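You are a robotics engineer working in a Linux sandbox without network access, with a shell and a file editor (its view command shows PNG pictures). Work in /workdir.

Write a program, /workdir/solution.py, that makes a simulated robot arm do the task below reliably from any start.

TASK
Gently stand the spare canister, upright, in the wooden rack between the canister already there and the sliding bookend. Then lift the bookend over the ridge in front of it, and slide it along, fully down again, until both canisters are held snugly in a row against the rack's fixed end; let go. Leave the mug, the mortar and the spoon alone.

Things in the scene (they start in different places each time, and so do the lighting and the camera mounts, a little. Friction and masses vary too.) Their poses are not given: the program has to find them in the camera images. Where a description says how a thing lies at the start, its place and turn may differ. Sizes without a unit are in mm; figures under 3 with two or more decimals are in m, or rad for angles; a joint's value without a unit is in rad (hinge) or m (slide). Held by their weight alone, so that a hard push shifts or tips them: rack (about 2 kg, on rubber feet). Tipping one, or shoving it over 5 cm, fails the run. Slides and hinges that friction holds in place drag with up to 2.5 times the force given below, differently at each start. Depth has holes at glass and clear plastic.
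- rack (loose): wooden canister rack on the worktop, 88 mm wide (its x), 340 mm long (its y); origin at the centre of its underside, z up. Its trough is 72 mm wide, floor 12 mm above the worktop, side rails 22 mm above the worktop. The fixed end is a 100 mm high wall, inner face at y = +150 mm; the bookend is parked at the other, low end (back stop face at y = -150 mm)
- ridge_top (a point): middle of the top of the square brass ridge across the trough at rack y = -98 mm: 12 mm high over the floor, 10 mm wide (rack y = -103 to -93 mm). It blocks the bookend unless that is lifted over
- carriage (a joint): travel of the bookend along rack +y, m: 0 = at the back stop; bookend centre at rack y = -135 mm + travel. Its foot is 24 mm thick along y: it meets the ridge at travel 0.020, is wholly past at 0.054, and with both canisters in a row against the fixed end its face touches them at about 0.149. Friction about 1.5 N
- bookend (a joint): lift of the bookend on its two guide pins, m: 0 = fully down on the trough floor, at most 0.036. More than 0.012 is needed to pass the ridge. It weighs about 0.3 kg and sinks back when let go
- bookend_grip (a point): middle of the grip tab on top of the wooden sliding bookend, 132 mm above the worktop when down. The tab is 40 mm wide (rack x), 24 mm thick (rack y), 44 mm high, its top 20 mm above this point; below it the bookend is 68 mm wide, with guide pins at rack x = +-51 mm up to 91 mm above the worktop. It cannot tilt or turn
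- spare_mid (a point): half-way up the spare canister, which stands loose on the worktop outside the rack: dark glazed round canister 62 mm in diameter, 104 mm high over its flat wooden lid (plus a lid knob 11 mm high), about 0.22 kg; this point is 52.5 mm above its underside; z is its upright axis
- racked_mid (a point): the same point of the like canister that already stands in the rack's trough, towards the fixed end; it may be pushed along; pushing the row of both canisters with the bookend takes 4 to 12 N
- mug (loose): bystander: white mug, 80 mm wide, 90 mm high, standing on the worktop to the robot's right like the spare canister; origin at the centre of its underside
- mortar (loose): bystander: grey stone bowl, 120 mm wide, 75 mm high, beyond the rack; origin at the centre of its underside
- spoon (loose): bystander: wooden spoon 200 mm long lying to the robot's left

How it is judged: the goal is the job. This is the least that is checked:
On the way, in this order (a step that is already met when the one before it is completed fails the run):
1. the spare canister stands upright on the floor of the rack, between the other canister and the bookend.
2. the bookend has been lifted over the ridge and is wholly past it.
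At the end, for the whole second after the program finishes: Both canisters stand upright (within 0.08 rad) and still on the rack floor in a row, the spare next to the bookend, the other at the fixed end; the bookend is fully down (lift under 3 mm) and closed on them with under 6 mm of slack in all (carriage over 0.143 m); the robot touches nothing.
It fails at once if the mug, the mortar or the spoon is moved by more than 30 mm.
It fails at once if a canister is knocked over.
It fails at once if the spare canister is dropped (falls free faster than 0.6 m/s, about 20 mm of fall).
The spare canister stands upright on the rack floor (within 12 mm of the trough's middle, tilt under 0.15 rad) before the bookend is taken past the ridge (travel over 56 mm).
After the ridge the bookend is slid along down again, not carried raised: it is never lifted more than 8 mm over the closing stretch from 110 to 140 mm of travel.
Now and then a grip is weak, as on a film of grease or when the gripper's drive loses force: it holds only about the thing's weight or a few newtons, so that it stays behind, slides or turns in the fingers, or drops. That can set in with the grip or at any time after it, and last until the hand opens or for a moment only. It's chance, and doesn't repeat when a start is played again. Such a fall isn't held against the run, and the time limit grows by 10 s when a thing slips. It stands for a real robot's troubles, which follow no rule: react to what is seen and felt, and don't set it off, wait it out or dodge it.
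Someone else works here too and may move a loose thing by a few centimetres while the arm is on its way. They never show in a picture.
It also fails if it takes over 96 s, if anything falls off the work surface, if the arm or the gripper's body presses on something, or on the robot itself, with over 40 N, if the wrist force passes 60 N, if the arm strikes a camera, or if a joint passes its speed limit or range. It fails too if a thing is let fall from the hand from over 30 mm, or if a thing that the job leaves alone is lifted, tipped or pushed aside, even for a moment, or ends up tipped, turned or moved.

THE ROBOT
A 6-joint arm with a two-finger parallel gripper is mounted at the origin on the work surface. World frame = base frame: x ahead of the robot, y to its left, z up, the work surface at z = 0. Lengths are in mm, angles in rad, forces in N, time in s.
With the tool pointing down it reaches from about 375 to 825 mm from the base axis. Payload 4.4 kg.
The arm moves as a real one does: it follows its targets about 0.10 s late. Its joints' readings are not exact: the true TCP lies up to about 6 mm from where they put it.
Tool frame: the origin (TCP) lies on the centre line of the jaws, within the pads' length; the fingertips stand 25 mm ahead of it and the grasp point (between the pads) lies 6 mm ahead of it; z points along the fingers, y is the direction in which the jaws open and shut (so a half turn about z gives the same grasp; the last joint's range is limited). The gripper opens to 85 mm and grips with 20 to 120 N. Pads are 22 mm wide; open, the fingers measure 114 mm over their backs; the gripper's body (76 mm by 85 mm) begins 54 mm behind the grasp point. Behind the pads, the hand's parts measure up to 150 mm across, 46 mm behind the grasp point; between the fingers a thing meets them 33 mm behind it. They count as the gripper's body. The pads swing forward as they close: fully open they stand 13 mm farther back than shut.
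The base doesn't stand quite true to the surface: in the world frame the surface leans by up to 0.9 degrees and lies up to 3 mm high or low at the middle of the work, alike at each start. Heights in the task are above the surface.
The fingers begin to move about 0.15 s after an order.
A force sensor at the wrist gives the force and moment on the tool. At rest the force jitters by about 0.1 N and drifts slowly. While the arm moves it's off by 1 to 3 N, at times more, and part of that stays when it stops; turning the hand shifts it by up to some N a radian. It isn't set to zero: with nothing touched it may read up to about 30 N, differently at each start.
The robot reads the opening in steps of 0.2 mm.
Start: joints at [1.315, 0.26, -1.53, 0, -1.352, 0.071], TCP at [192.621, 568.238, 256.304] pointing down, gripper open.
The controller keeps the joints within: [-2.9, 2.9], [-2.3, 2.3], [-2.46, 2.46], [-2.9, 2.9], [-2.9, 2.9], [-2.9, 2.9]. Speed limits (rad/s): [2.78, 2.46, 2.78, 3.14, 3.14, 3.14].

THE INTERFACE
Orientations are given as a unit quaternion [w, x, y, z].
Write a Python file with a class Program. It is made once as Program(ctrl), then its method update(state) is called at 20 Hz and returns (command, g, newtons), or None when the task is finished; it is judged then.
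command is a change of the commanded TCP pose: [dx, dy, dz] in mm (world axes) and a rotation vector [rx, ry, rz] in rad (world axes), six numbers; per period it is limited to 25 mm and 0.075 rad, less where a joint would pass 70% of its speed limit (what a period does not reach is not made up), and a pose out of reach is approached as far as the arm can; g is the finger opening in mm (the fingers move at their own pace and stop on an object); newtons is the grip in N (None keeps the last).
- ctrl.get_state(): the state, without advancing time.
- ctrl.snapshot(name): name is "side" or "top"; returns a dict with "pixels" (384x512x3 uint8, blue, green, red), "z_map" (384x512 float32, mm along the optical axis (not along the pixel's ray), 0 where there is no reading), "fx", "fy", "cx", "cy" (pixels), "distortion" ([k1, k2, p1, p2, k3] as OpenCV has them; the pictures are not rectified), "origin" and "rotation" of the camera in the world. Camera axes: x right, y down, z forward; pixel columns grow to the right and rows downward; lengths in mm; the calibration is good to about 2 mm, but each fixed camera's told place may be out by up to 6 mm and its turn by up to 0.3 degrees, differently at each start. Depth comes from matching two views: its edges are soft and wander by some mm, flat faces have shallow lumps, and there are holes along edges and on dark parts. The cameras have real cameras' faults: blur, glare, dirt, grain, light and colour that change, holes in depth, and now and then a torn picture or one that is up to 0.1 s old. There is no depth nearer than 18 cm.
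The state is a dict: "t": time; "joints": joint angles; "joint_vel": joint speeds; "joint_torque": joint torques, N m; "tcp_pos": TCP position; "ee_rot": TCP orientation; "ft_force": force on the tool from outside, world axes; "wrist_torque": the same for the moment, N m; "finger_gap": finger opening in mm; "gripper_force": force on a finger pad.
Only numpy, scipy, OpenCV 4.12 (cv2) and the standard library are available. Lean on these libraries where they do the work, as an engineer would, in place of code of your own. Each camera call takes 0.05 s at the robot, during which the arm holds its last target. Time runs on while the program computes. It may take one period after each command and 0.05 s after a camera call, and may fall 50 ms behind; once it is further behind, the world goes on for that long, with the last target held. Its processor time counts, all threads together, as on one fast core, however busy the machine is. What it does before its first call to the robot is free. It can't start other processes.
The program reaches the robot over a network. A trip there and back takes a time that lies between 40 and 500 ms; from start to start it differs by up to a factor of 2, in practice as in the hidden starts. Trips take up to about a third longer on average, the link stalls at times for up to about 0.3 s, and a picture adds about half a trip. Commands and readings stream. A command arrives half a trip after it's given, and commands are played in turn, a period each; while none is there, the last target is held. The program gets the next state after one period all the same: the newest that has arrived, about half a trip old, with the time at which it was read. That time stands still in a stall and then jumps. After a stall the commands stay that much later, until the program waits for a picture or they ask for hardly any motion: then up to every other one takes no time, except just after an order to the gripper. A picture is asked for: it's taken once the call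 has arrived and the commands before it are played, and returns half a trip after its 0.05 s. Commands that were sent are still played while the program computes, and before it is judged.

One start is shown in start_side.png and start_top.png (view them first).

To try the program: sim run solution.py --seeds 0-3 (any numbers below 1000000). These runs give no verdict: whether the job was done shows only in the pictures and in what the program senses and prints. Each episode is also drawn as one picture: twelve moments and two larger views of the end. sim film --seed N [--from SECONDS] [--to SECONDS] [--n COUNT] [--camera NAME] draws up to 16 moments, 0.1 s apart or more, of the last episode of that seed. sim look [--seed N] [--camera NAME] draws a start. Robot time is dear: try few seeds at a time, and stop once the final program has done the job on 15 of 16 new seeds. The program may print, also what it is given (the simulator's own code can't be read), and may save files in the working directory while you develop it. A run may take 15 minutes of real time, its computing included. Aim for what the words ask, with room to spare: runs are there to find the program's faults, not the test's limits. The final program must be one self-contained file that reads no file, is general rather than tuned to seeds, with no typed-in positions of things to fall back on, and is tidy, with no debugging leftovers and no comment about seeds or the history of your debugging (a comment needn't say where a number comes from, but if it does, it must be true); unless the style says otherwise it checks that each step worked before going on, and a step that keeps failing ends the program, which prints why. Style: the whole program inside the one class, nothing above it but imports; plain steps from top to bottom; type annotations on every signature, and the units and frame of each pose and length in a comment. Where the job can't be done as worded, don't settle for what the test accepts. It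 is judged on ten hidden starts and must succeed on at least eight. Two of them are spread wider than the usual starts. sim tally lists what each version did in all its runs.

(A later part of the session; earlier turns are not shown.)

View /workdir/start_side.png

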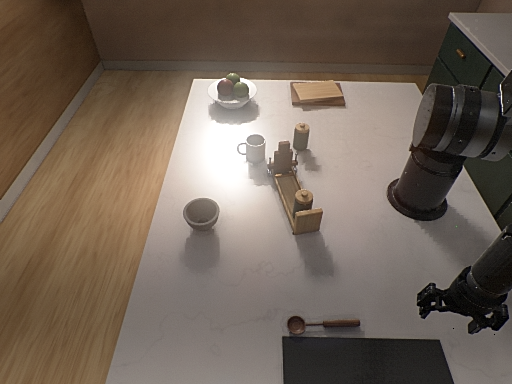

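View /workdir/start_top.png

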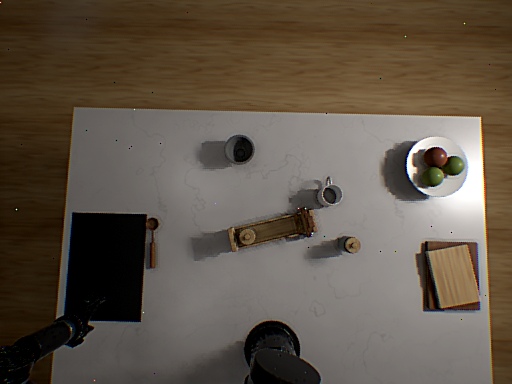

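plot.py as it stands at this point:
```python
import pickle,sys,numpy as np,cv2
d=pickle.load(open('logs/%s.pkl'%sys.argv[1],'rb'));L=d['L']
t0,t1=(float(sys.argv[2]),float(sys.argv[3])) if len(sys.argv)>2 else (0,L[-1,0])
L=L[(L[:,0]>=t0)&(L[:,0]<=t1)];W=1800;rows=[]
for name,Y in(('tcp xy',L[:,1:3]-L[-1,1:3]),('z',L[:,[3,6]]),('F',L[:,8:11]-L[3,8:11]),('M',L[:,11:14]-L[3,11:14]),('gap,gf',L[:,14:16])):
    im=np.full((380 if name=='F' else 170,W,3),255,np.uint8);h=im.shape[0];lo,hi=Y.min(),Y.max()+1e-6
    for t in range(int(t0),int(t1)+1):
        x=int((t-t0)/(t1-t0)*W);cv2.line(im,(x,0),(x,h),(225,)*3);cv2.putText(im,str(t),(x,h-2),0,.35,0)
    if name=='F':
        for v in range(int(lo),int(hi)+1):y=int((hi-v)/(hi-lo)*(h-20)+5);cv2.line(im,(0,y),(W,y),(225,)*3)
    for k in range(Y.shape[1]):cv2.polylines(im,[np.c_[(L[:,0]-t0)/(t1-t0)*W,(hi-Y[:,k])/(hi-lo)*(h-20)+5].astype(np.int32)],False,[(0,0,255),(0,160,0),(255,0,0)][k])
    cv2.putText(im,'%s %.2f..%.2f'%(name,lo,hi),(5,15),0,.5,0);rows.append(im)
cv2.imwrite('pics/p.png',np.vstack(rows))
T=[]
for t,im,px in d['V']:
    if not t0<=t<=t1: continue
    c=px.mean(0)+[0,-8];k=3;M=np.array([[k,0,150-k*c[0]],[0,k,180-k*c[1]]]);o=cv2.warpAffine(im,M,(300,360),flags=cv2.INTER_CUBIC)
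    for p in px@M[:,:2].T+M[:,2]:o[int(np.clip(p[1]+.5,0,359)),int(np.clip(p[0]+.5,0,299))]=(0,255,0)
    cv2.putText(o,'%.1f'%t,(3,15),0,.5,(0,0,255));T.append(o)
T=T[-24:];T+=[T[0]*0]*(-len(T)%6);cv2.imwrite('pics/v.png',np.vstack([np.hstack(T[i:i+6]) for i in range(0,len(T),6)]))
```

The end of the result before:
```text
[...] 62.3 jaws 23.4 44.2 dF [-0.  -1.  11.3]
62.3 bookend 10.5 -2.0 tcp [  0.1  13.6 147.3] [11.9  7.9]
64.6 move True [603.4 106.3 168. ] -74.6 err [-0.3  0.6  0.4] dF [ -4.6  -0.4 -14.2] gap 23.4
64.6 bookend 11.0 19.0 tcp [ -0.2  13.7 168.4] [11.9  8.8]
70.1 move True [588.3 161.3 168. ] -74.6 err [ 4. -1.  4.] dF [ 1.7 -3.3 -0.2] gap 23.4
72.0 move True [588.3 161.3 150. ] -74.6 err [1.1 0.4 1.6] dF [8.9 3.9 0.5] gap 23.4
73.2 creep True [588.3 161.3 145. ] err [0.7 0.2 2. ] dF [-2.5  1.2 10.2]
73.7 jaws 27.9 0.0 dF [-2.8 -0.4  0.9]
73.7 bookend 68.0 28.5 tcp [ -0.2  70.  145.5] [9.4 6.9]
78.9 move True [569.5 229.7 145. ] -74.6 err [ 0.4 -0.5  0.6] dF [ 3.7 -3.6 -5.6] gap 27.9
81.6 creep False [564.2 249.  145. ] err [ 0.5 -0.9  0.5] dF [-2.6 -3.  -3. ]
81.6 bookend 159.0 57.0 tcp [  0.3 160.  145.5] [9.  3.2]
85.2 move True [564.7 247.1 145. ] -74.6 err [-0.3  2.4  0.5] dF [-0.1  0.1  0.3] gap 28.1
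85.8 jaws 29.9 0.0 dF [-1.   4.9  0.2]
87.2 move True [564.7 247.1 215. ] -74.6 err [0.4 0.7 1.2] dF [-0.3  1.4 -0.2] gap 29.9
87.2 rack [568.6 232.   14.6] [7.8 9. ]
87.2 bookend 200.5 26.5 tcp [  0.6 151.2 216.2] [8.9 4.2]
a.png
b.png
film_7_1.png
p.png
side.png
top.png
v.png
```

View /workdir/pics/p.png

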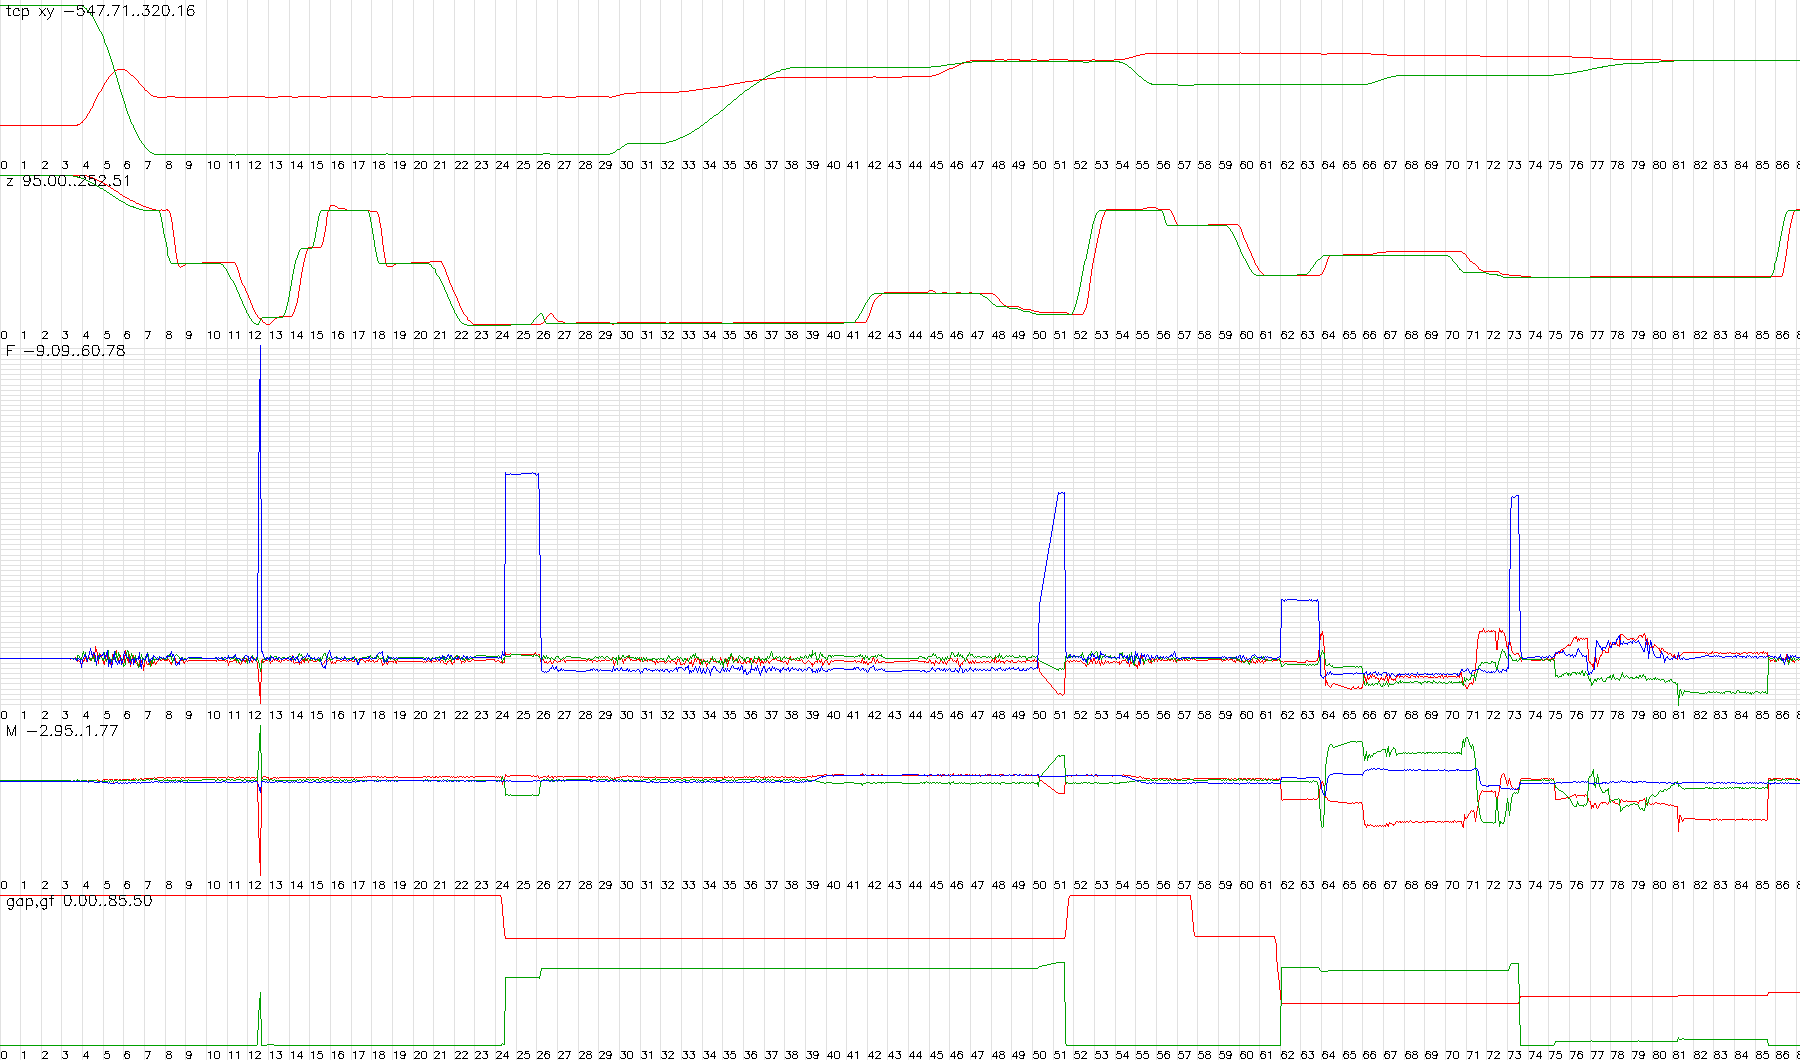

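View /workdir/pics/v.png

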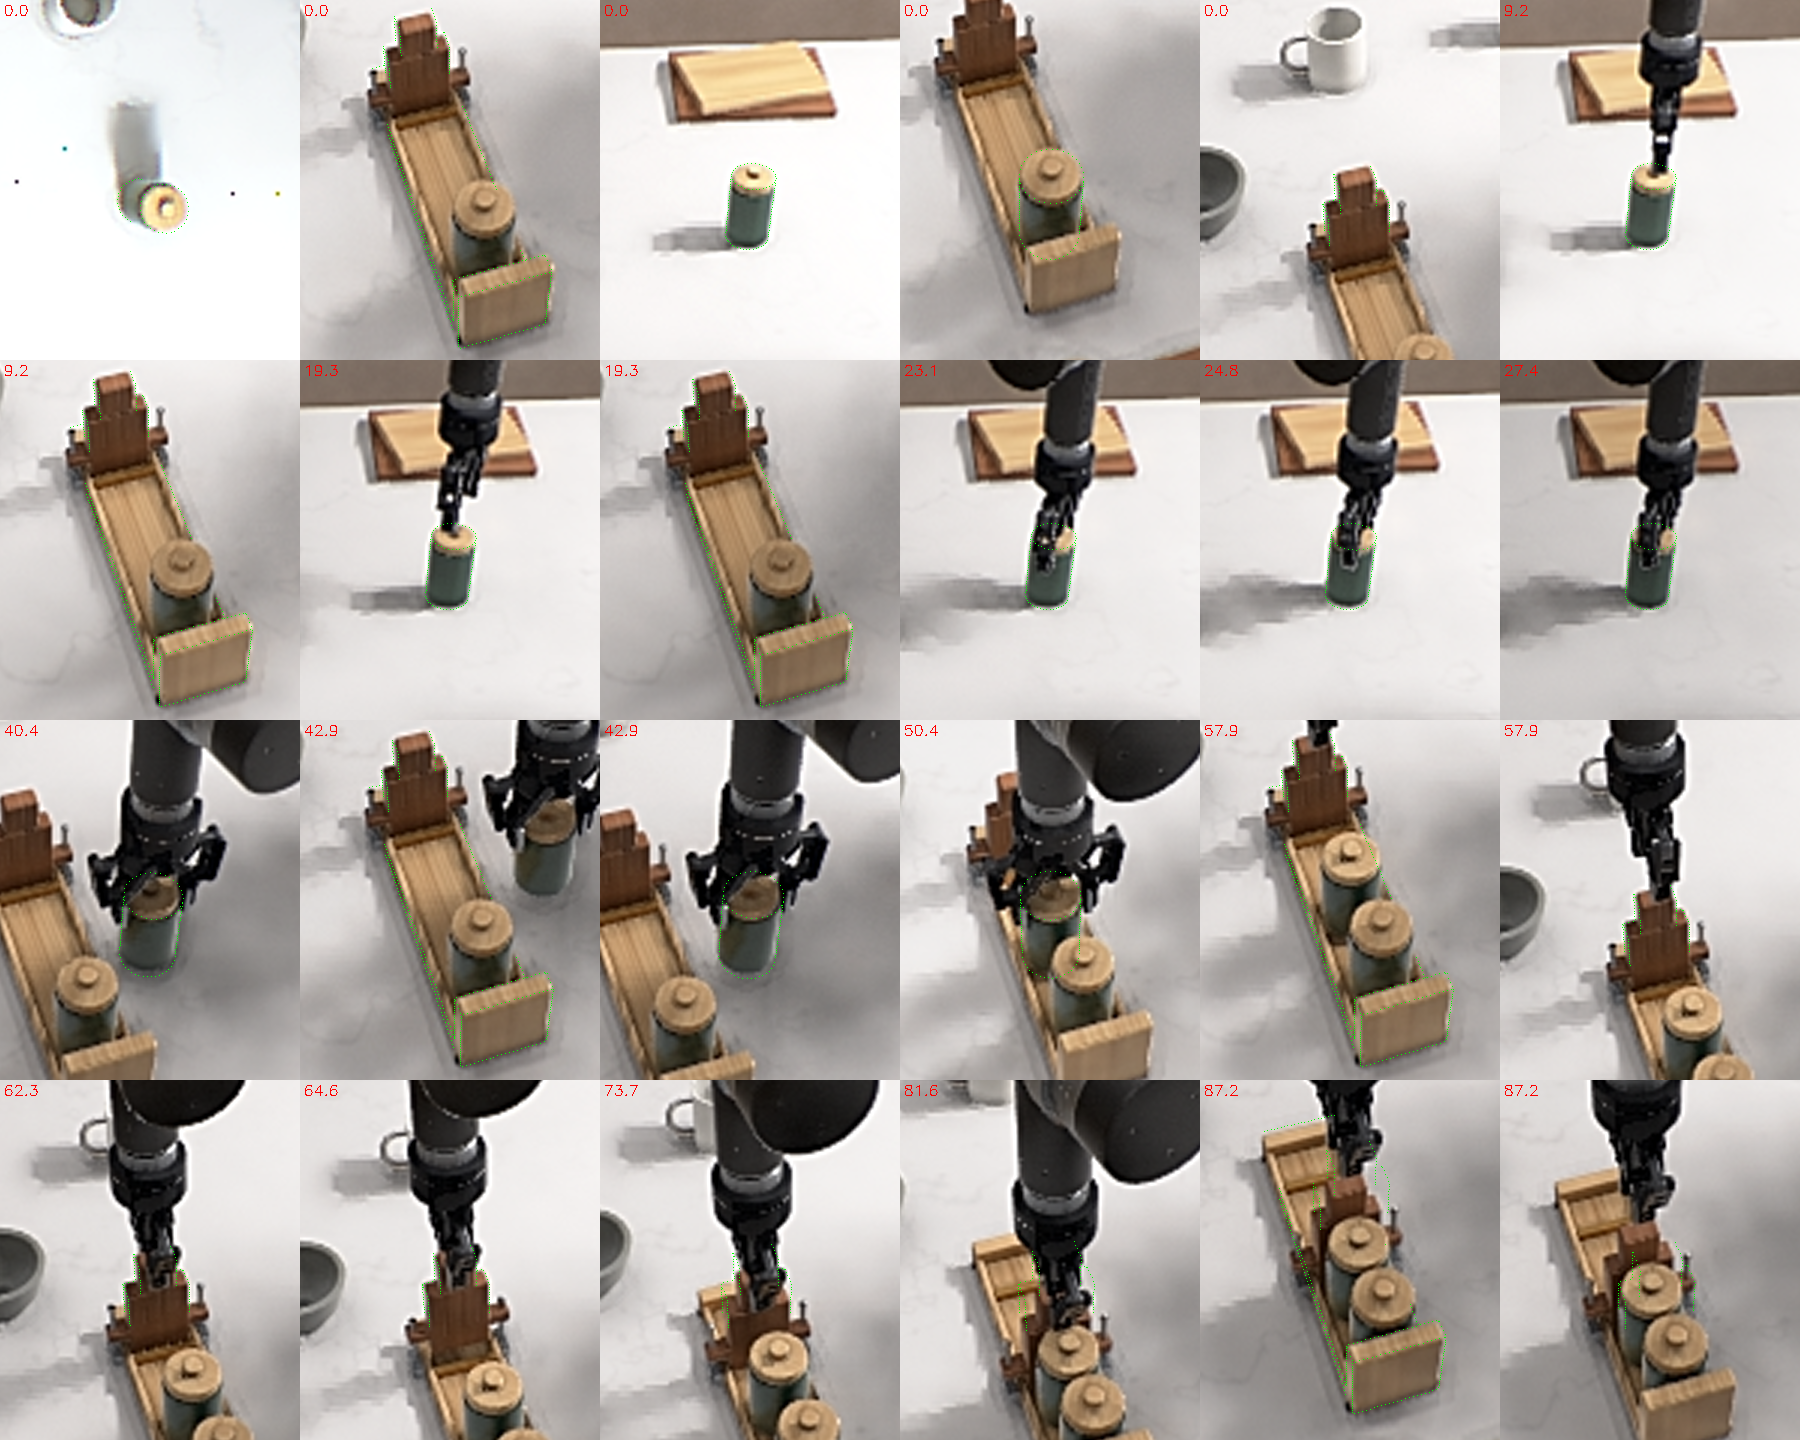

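```bash
cd /workdir; python3 plot.py 48405 61 87; python3 - <<'E'
import pickle,numpy as np
np.set_printoptions(precision=2,suppress=True,linewidth=220)
L=pickle.load(open('logs/48405.pkl','rb'))['L']
for a,b,k in((12,13,1),(23.9,24.7,1),(49.3,51.4,1),(65.5,68,2),(79.5,81.8,2)):
    print()
    for r in L[(L[:,0]>a)&(L[:,0]<b)][::k]: print(r[:7],r[8:11]-L[3,8:11],r[14:16],r[17:]*57.3)
E
```

View /workdir/pics/p.png

View /workdir/pics/film_7_1.png

```text

[  12.03  353.5  -296.49  124.83  353.12 -296.79  105.63] [ 0.08 -0.27  0.23] [85.05  0.  ] [ -34.34    2.35 -117.23   -0.37  -60.86  -24.46]
[  12.08  353.44 -296.44  122.31  353.12 -296.79  103.79] [-0.05 -0.04 -0.75] [85.05  0.  ] [ -34.34    2.55 -117.34   -0.37  -60.55  -24.46]
[  12.12  353.4  -296.4   120.17  353.12 -296.79  102.08] [ 0.04 -0.01 -0.52] [85.05  0.  ] [ -34.34    2.73 -117.43   -0.38  -60.3   -24.46]
[  12.18  353.32 -296.35  117.21  353.12 -296.79  100.53] [-0.66  0.13  0.25] [85.05  0.  ] [ -34.34    2.99 -117.54   -0.37  -59.95  -24.46]
[  12.23  353.28 -296.27  114.74  353.12 -296.79   99.14] [-0.86  0.55  0.21] [85.05  0.  ] [ -34.34    3.21 -117.63   -0.38  -59.65  -24.46]
[  12.28  353.25 -296.25  112.41  353.12 -296.79   97.93] [-0.45 -0.07 -0.21] [85.05  0.  ] [ -34.34    3.42 -117.72   -0.38  -59.37  -24.46]
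[  12.32  353.26 -296.22  110.54  353.12 -296.79   96.91] [-0.01 -0.33 -0.22] [85.05  0.  ] [ -34.34    3.58 -117.79   -0.38  -59.14  -24.46]
[  12.38  353.25 -296.19  108.06  353.12 -296.79   96.09] [-0.37 -0.21 -0.38] [85.05  0.  ] [ -34.34    3.8  -117.88   -0.38  -58.83  -24.46]
[  12.43  353.26 -296.16  106.08  353.12 -296.79   95.5 ] [-0.55 -0.54  0.21] [85.05  0.  ] [ -34.34    3.98 -117.95   -0.37  -58.59  -24.46]
[  12.47  353.26 -296.18  104.55  353.12 -296.79   95.13] [-0.83  0.03  0.36] [85.05  0.18] [ -34.34    4.12 -118.01   -0.38  -58.39  -24.46]
[  12.53  353.32 -296.94  103.05  353.15 -296.8    95.95] [-3.42 -0.69 32.63] [85.05 16.26] [ -34.34    4.28 -118.05   -0.5   -58.14  -24.45]
[  12.58  353.68 -297.8   102.32  353.2  -296.84   97.91] [-5.83 -1.14 47.39] [85.05 23.78] [ -34.34    4.39 -118.04   -0.6   -57.95  -24.45]
[  12.63  354.1  -298.48  101.76  353.25 -296.89  100.26] [-8.75 -2.57 60.78] [85.05 30.15] [ -34.34    4.47 -118.04   -0.67  -57.79  -24.44]
[  12.68  354.3  -298.6   100.77  353.3  -296.92  102.23] [-0.39 -1.63  1.38] [85.05  0.  ] [ -34.34    4.56 -118.07   -0.67  -57.62  -24.43]
[  12.73  353.92 -298.29   99.27  353.32 -296.94  103.05] [-0.2  -0.52  1.3 ] [85.05  0.  ] [ -34.34    4.66 -118.16   -0.66  -57.47  -24.43]
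[  12.78  353.19 -297.79   97.65  353.32 -296.94  103.05] [-0.84 -0.2   0.24] [85.05  0.  ] [ -34.34    4.78 -118.25   -0.66  -57.38  -24.43]
[  12.83  352.57 -297.32   96.25  353.32 -296.94  103.05] [-0.42 -0.04 -0.26] [85.05  0.  ] [ -34.34    4.88 -118.32   -0.66  -57.3   -24.43]
[  12.88  352.14 -297.04   95.42  353.32 -296.94  103.05] [-0.43  0.03 -0.29] [85.05  0.  ] [ -34.34    4.96 -118.35   -0.66  -57.28  -24.43]
[  12.93  352.07 -296.97   95.28  353.32 -296.94  103.05] [-0.38  0.04  0.05] [85.05  0.04] [ -34.34    4.97 -118.36   -0.66  -57.28  -24.43]
[  12.98  352.09 -297.01   95.32  353.32 -296.94  103.05] [-0.31 -0.15 -0.31] [85.05  0.04] [ -34.34    4.97 -118.35   -0.66  -57.28  -24.43]

[  23.94  353.21 -294.92   95.44  353.12 -295.29   95.  ] [-0.29  0.28  0.1 ] [85.05  0.  ] [ -34.18    4.81 -118.48   -0.46  -57.21   -8.85]
[  23.99  353.22 -294.89   95.44  353.12 -295.29   95.  ] [-0.69  0.29  0.09] [85.05  0.  ] [ -34.18    4.81 -118.48   -0.45  -57.21   -8.85]
[  24.04  353.23 -294.92   95.45  353.12 -295.29   95.  ] [-0.64  0.33  0.2 ] [85.05  0.  ] [ -34.18    4.81 -118.48   -0.46  -57.21   -8.85]
[  24.08  353.22 -294.9    95.42  353.12 -295.29   95.  ] [-0.52  0.32  0.16] [85.05  0.  ] [ -34.18    4.81 -118.48   -0.45  -57.2    -8.85]
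[  24.14  353.19 -294.88   95.4   353.12 -295.29   95.  ] [-0.54  0.46 -0.03] [85.05  0.  ] [ -34.18    4.81 -118.48   -0.46  -57.21   -8.85]
[  24.18  353.22 -294.91   95.44  353.12 -295.29   95.  ] [-0.67  0.27  0.18] [85.05  0.  ] [ -34.18    4.81 -118.48   -0.45  -57.2    -8.86]
[  24.24  353.23 -294.9    95.41  353.12 -295.29   95.  ] [-0.77  0.1   0.19] [85.05  0.  ] [ -34.17    4.81 -118.48   -0.46  -57.2    -8.85]
[  24.29  353.21 -294.91   95.44  353.12 -295.29   95.  ] [-0.67  0.06 -0.01] [83.7  0. ] [ -34.18    4.81 -118.48   -0.46  -57.21   -8.86]
[  24.34  353.21 -294.92   95.43  353.12 -295.29   95.  ] [-0.96 -0.81  1.26] [77.17  0.75] [ -34.18    4.81 -118.48   -0.46  -57.2    -8.85]
[  24.39  353.24 -294.91   95.44  353.12 -295.29   95.  ] [-0.76 -0.02  0.57] [70.42  0.19] [ -34.17    4.81 -118.48   -0.46  -57.2    -8.85]
[  24.44  353.2  -294.9    95.42  353.12 -295.29   95.  ] [-0.76 -0.28  0.45] [63.45  0.26] [ -34.18    4.81 -118.48   -0.46  -57.2    -8.85]
[  24.49  353.38 -295.05   95.6   353.12 -295.29   95.  ] [ 1.03  0.6  36.09] [60.75 38.57] [ -34.18    4.81 -118.46   -0.46  -57.2    -8.86]
[  24.54  353.36 -295.05   95.61  353.12 -295.29   95.  ] [ 0.74  0.32 35.69] [60.75 38.45] [ -34.18    4.8  -118.47   -0.46  -57.2    -8.85]
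[  24.59  353.35 -295.03   95.6   353.12 -295.29   95.  ] [ 0.68  0.28 35.55] [60.75 38.45] [ -34.18    4.8  -118.47   -0.46  -57.2    -8.86]
[  24.64  353.38 -295.05   95.64  353.12 -295.29   95.  ] [ 0.68  0.4  35.56] [60.75 38.45] [ -34.17    4.8  -118.46   -0.46  -57.2    -8.85]
[  24.69  353.37 -295.03   95.6   353.12 -295.29   95.  ] [ 0.62  0.4  35.71] [60.75 38.45] [ -34.18    4.81 -118.47   -0.46  -57.2    -8.85]

[ 49.35 567.21 239.31 113.77 566.72 239.02 111.3 ] [-0.65  0.3  -2.26] [60.52 43.71] [ 26.69  25.1  -91.66   0.23 -63.76 101.41]
[ 49.38 566.83 239.34 113.17 566.72 239.02 110.9 ] [-0.58  0.51 -2.35] [60.52 43.71] [ 26.69  25.13 -91.69   0.27 -63.74 101.41]
[ 49.45 566.4  239.19 112.29 566.72 239.02 110.5 ] [-0.82  0.1  -2.37] [60.52 43.71] [ 26.69  25.18 -91.73   0.28 -63.72 101.41]
[ 49.49 566.24 239.15 111.92 566.72 239.02 110.1 ] [-0.59  0.35 -2.47] [60.52 43.71] [ 26.69  25.21 -91.74   0.28 -63.71 101.41]
[ 49.55 566.19 239.09 111.68 566.72 239.02 109.7 ] [-0.66  0.26 -1.95] [60.52 43.71] [ 26.69  25.24 -91.73   0.28 -63.71 101.41]
[ 49.6  566.19 239.05 111.64 566.72 239.02 109.3 ] [-0.58  0.33 -2.3 ] [60.52 43.71] [ 26.69  25.24 -91.73   0.28 -63.71 101.41]
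[ 49.65 566.22 239.08 111.67 566.72 239.02 108.9 ] [-0.76  0.36 -2.32] [60.52 43.71] [ 26.69  25.24 -91.74   0.27 -63.71 101.41]
[ 49.7  566.37 239.15 111.65 566.72 239.02 108.87] [-0.54 -0.19 -2.32] [60.52 43.71] [ 26.69  25.24 -91.73   0.27 -63.68 101.41]
[ 49.74 566.52 239.22 111.66 566.72 239.02 108.87] [-0.54 -0.24 -2.02] [60.52 43.71] [ 26.69  25.24 -91.74   0.27 -63.65 101.41]
[ 49.8  566.77 239.37 111.69 566.72 239.02 108.87] [-0.47  0.19 -2.19] [60.52 43.71] [ 26.69  25.24 -91.73   0.28 -63.61 101.41]
[ 49.85 566.87 239.46 111.49 566.72 239.02 108.72] [-0.53  0.16 -2.  ] [60.52 43.71] [ 26.69  25.25 -91.73   0.28 -63.57 101.41]
[ 49.9  567.02 239.49 111.17 566.72 239.02 108.4 ] [-0.6   0.08 -1.73] [60.52 43.71] [ 26.69  25.28 -91.73   0.28 -63.53 101.41]
[ 49.95 567.07 239.52 110.73 566.72 239.02 108.  ] [-0.7   0.15 -1.86] [60.52 43.71] [ 26.69  25.32 -91.74   0.28 -63.49 101.41]
[ 50.   567.13 239.52 110.24 566.72 239.02 107.6 ] [-0.54  0.45 -2.03] [60.52 43.71] [ 26.69  25.37 -91.74   0.27 -63.45 101.41]
[ 50.05 567.17 239.52 109.82 566.72 239.02 107.2 ] [-0.62  0.26 -2.12] [60.52 43.71] [ 26.69  25.41 -91.73   0.28 -63.42 101.41]
[ 50.09 567.1  239.55 109.53 566.72 239.02 106.8 ] [-0.32  0.34 -2.07] [60.52 43.71] [ 26.69  25.43 -91.74   0.28 -63.41 101.41]
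[ 50.14 567.11 239.53 109.37 566.72 239.02 106.6 ] [-0.67  0.21 -1.91] [60.52 43.71] [ 26.69  25.45 -91.73   0.27 -63.4  101.41]
[ 50.19 567.03 239.47 109.26 566.72 239.02 106.49] [-0.73  0.22 -1.8 ] [60.52 43.71] [ 26.69  25.45 -91.74   0.27 -63.4  101.41]
[ 50.25 566.79 239.35 108.99 566.72 239.02 106.22] [-0.33  0.4  -1.97] [60.52 43.71] [ 26.69  25.45 -91.78   0.28 -63.38 101.41]
[ 50.3  566.63 239.26 108.68 566.72 239.02 105.9 ] [-1.03 -0.01  3.33] [60.52 44.22] [ 26.69  25.45 -91.82   0.27 -63.35 101.41]
[ 50.35 566.59 239.24 108.55 566.72 239.02 105.9 ] [-2.6  -0.44 10.47] [60.52 44.86] [ 26.69  25.45 -91.84   0.27 -63.33 101.41]
[ 51.24 567.23 239.55 108.28 566.72 239.02 105.9 ] [-7.   -2.33 32.1 ] [60.52 46.9 ] [ 26.69  25.48 -91.83   0.27 -63.2  101.41]
[ 51.29 567.22 239.53 108.28 566.72 239.02 105.9 ] [-6.81 -2.03 31.9 ] [60.52 46.9 ] [ 26.69  25.48 -91.83   0.27 -63.2  101.41]
[ 51.33 567.24 239.54 108.3  566.72 239.02 105.9 ] [-6.91 -2.   31.97] [60.52 46.9 ] [ 26.69  25.48 -91.83   0.27 -63.2  101.41]
[ 51.39 567.21 239.53 108.28 566.72 239.02 105.9 ] [-7.03 -2.13 32.14] [60.52 46.9 ] [ 26.69  25.48 -91.83   0.27 -63.2  101.41]

[ 65.51 603.19 106.98 168.62 603.23 107.09 168.  ] [-5.66 -1.69 -3.  ] [23.4  42.28] [ 13.91  21.44 -89.83   0.2  -69.31  -1.51]
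[ 65.61 603.17 106.99 168.61 602.88 108.38 168.  ] [-5.87 -1.66 -2.96] [23.4  42.28] [ 13.91  21.44 -89.84   0.2  -69.31  -1.51]
[ 65.71 603.2  106.97 168.61 602.37 110.22 168.  ] [-5.83 -1.65 -2.79] [23.4  42.28] [ 13.91  21.44 -89.83   0.2  -69.31  -1.51]
[ 65.8  603.19 107.   168.62 601.73 112.54 168.  ] [-5.6  -1.78 -3.07] [23.4  42.28] [ 13.91  21.44 -89.83   0.2  -69.31  -1.51]
[ 65.91 603.16 106.96 168.58 600.98 115.27 168.  ] [-5.9  -1.68 -3.03] [23.4  42.28] [ 13.91  21.44 -89.84   0.2  -69.31  -1.51]
[ 66.   603.16 107.   168.6  600.13 118.35 168.  ] [-5.72 -2.14 -2.94] [23.4  42.28] [ 13.91  21.44 -89.84   0.2  -69.31  -1.51]
[ 66.11 603.   108.07 168.6  599.21 121.72 168.  ] [-3.92 -5.36 -2.72] [23.4  42.42] [ 14.02  21.44 -89.84   0.19 -69.31  -1.34]
[ 66.21 602.61 110.34 168.62 598.22 125.3  168.  ] [-3.56 -4.79 -3.35] [23.4 42.5] [ 14.23  21.44 -89.83   0.19 -69.31  -1.13]
[ 66.31 602.06 113.12 168.61 597.2  129.03 168.  ] [-3.89 -5.16 -3.1 ] [23.4 42.5] [ 14.5   21.44 -89.84   0.19 -69.31  -0.86]
[ 66.41 601.62 116.32 169.09 596.15 132.84 168.  ] [-3.78 -5.15 -3.26] [23.4  42.49] [ 14.8   21.4  -89.83   0.19 -69.31  -0.57]
[ 66.51 601.12 119.86 169.74 595.09 136.67 168.  ] [-3.6  -5.32 -2.73] [23.4 42.5] [ 15.13  21.34 -89.83   0.19 -69.31  -0.25]
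[ 66.61 600.5  123.54 170.26 594.05 140.45 168.  ] [-3.98 -4.88 -2.57] [23.4  42.53] [ 15.47  21.29 -89.83   0.19 -69.31   0.1 ]
[ 66.7  599.88 127.05 170.61 593.05 144.11 168.  ] [-3.96 -5.12 -3.31] [23.4  42.55] [ 15.81  21.25 -89.83   0.19 -69.31   0.42]
[ 66.8  599.09 130.96 170.85 592.09 147.6  168.  ] [-4.55 -4.97 -3.14] [23.4  42.58] [ 16.18  21.23 -89.83   0.2  -69.31   0.79]
[ 66.9  598.29 134.87 171.09 591.2  150.83 168.  ] [-3.73 -5.56 -3.29] [23.4  42.59] [ 16.55  21.21 -89.84   0.19 -69.31   1.16]
[ 67.01 597.45 139.05 171.4  590.4  153.75 168.  ] [-4.   -4.96 -2.83] [23.4 42.6] [ 16.94  21.18 -89.83   0.19 -69.31   1.55]
[ 67.1  596.68 142.45 171.55 589.7  156.28 168.  ] [-3.89 -5.07 -2.8 ] [23.4  42.61] [ 17.27  21.16 -89.83   0.19 -69.31   1.88]
[ 67.21 595.79 146.31 171.72 589.13 158.37 168.  ] [-4.   -4.9  -3.38] [23.4  42.65] [ 17.64  21.14 -89.84   0.19 -69.31   2.24]
[ 67.31 595.05 149.62 171.87 588.69 159.94 168.  ] [-3.59 -4.93 -3.19] [23.4  42.61] [ 17.95  21.13 -89.83   0.19 -69.31   2.55]
[ 67.41 594.32 152.54 171.96 588.42 160.93 168.  ] [-4.22 -5.15 -2.99] [23.4 42.6] [ 18.23  21.12 -89.83   0.2  -69.31   2.83]
[ 67.5  593.7  154.91 171.99 588.32 161.28 168.  ] [-4.16 -5.02 -3.21] [23.4  42.59] [ 18.46  21.12 -89.83   0.19 -69.31   3.05]
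[ 67.61 593.13 157.24 172.01 588.32 161.28 168.  ] [-3.66 -4.54 -3.42] [23.4  42.56] [ 18.69  21.11 -89.83   0.19 -69.31   3.27]
[ 67.71 592.68 158.81 172.01 588.32 161.28 168.  ] [-3.16 -4.94 -3.29] [23.4  42.55] [ 18.84  21.11 -89.84   0.19 -69.31   3.42]
[ 67.81 592.41 159.85 172.   588.32 161.28 168.  ] [-3.5  -4.31 -3.41] [23.4  42.54] [ 18.94  21.11 -89.83   0.19 -69.31   3.52]
[ 67.9  592.31 160.21 172.   588.32 161.28 168.  ] [-3.6  -4.49 -3.08] [23.4  42.54] [ 18.97  21.11 -89.84   0.2  -69.31   3.55]

[ 79.53 569.03 231.71 145.62 568.11 234.75 145.  ] [ 4.09 -3.52  1.89] [27.9   2.25] [ 25.95  22.91 -90.65   0.26 -66.96  10.46]
[ 79.63 568.71 232.48 145.6  567.9  235.52 145.  ] [ 4.81 -3.62  1.19] [27.9   2.21] [ 26.02  22.91 -90.65   0.26 -66.96  10.53]
[ 79.73 568.39 233.17 145.45 567.69 236.29 145.  ] [ 2.64 -4.34  3.63] [27.9   2.27] [ 26.1   22.93 -90.65   0.26 -66.96  10.61]
[ 79.83 568.19 233.89 145.5  567.48 237.06 145.  ] [ 2.72 -4.03 -0.01] [27.9   2.22] [ 26.16  22.97 -90.59   0.26 -67.02  10.68]
[ 79.93 568.02 234.73 145.43 567.26 237.84 145.  ] [ 2.12 -3.98  3.42] [27.9   2.26] [ 26.24  23.   -90.55   0.26 -67.03  10.75]
[ 80.03 567.82 235.54 145.44 567.05 238.61 145.  ] [ 2.2  -4.14  1.68] [27.9   2.22] [ 26.32  23.02 -90.53   0.26 -67.03  10.82]
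[ 80.13 567.59 236.3  145.52 566.84 239.38 145.  ] [ 2.62 -4.22  0.55] [27.9   2.21] [ 26.39  23.02 -90.52   0.26 -67.03  10.89]
[ 80.22 567.39 236.99 145.47 566.63 240.15 145.  ] [ 2.35 -4.09  0.13] [27.9   2.21] [ 26.45  23.03 -90.51   0.26 -67.03  10.96]
[ 80.33 567.21 237.83 145.48 566.41 240.92 145.  ] [ 1.95 -4.11  0.1 ] [27.9   2.22] [ 26.53  23.05 -90.49   0.26 -67.03  11.04]
[ 80.43 567.03 238.63 145.47 566.2  241.69 145.  ] [ 1.05 -4.29  0.13] [27.9   2.22] [ 26.6   23.06 -90.46   0.26 -67.03  11.11]
[ 80.53 566.72 239.75 145.47 565.99 242.46 145.  ] [ 1.69 -4.21  0.5 ] [27.9   2.18] [ 26.68  23.08 -90.44   0.33 -67.03  11.19]
[ 80.63 566.51 240.55 145.49 565.78 243.23 145.  ] [ 1.21 -4.65 -0.24] [27.9   2.22] [ 26.75  23.09 -90.42   0.33 -67.03  11.26]
[ 80.73 566.33 241.32 145.5  565.57 244.01 145.  ] [ 1.06 -4.49  0.27] [27.9   2.23] [ 26.82  23.1  -90.4    0.33 -67.03  11.33]
[ 80.83 566.16 242.03 145.49 565.35 244.78 145.  ] [ 0.91 -4.48 -0.17] [27.9   2.23] [ 26.89  23.12 -90.38   0.33 -67.03  11.4 ]
[ 80.93 565.96 242.87 145.51 565.14 245.55 145.  ] [ 0.69 -4.21 -0.14] [27.9   2.23] [ 26.97  23.13 -90.36   0.33 -67.04  11.48]
[ 81.03 565.76 243.64 145.49 564.93 246.32 145.  ] [ 0.28 -4.74  0.14] [27.9   2.23] [ 27.04  23.14 -90.34   0.33 -67.03  11.55]
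[ 81.13 565.56 244.41 145.47 564.72 247.09 145.  ] [ 0.3  -4.79  0.01] [27.9   2.23] [ 27.11  23.16 -90.32   0.33 -67.03  11.62]
[ 81.23 565.39 245.22 145.5  564.5  247.86 145.  ] [-0.28 -4.86  0.14] [27.9   2.23] [ 27.19  23.17 -90.3    0.33 -67.03  11.69]
[ 81.33 565.26 245.88 145.51 564.29 248.63 145.  ] [ 0.57 -6.54  0.18] [28.12  3.04] [ 27.25  23.19 -90.28   0.33 -67.03  11.76]
[ 81.43 565.08 246.63 145.5  564.19 249.02 145.  ] [ 0.79 -6.71 -0.1 ] [28.12  3.24] [ 27.32  23.21 -90.26   0.33 -67.03  11.83]
[ 81.53 564.94 247.41 145.54 564.19 249.02 145.  ] [ 1.18 -6.83  0.07] [28.12  3.47] [ 27.39  23.22 -90.24   0.33 -67.03  11.91]
[ 81.63 564.71 248.15 145.49 564.27 248.72 145.  ] [ 1.13 -6.39 -0.25] [28.12  3.31] [ 27.46  23.24 -90.22   0.33 -67.04  11.98]
```

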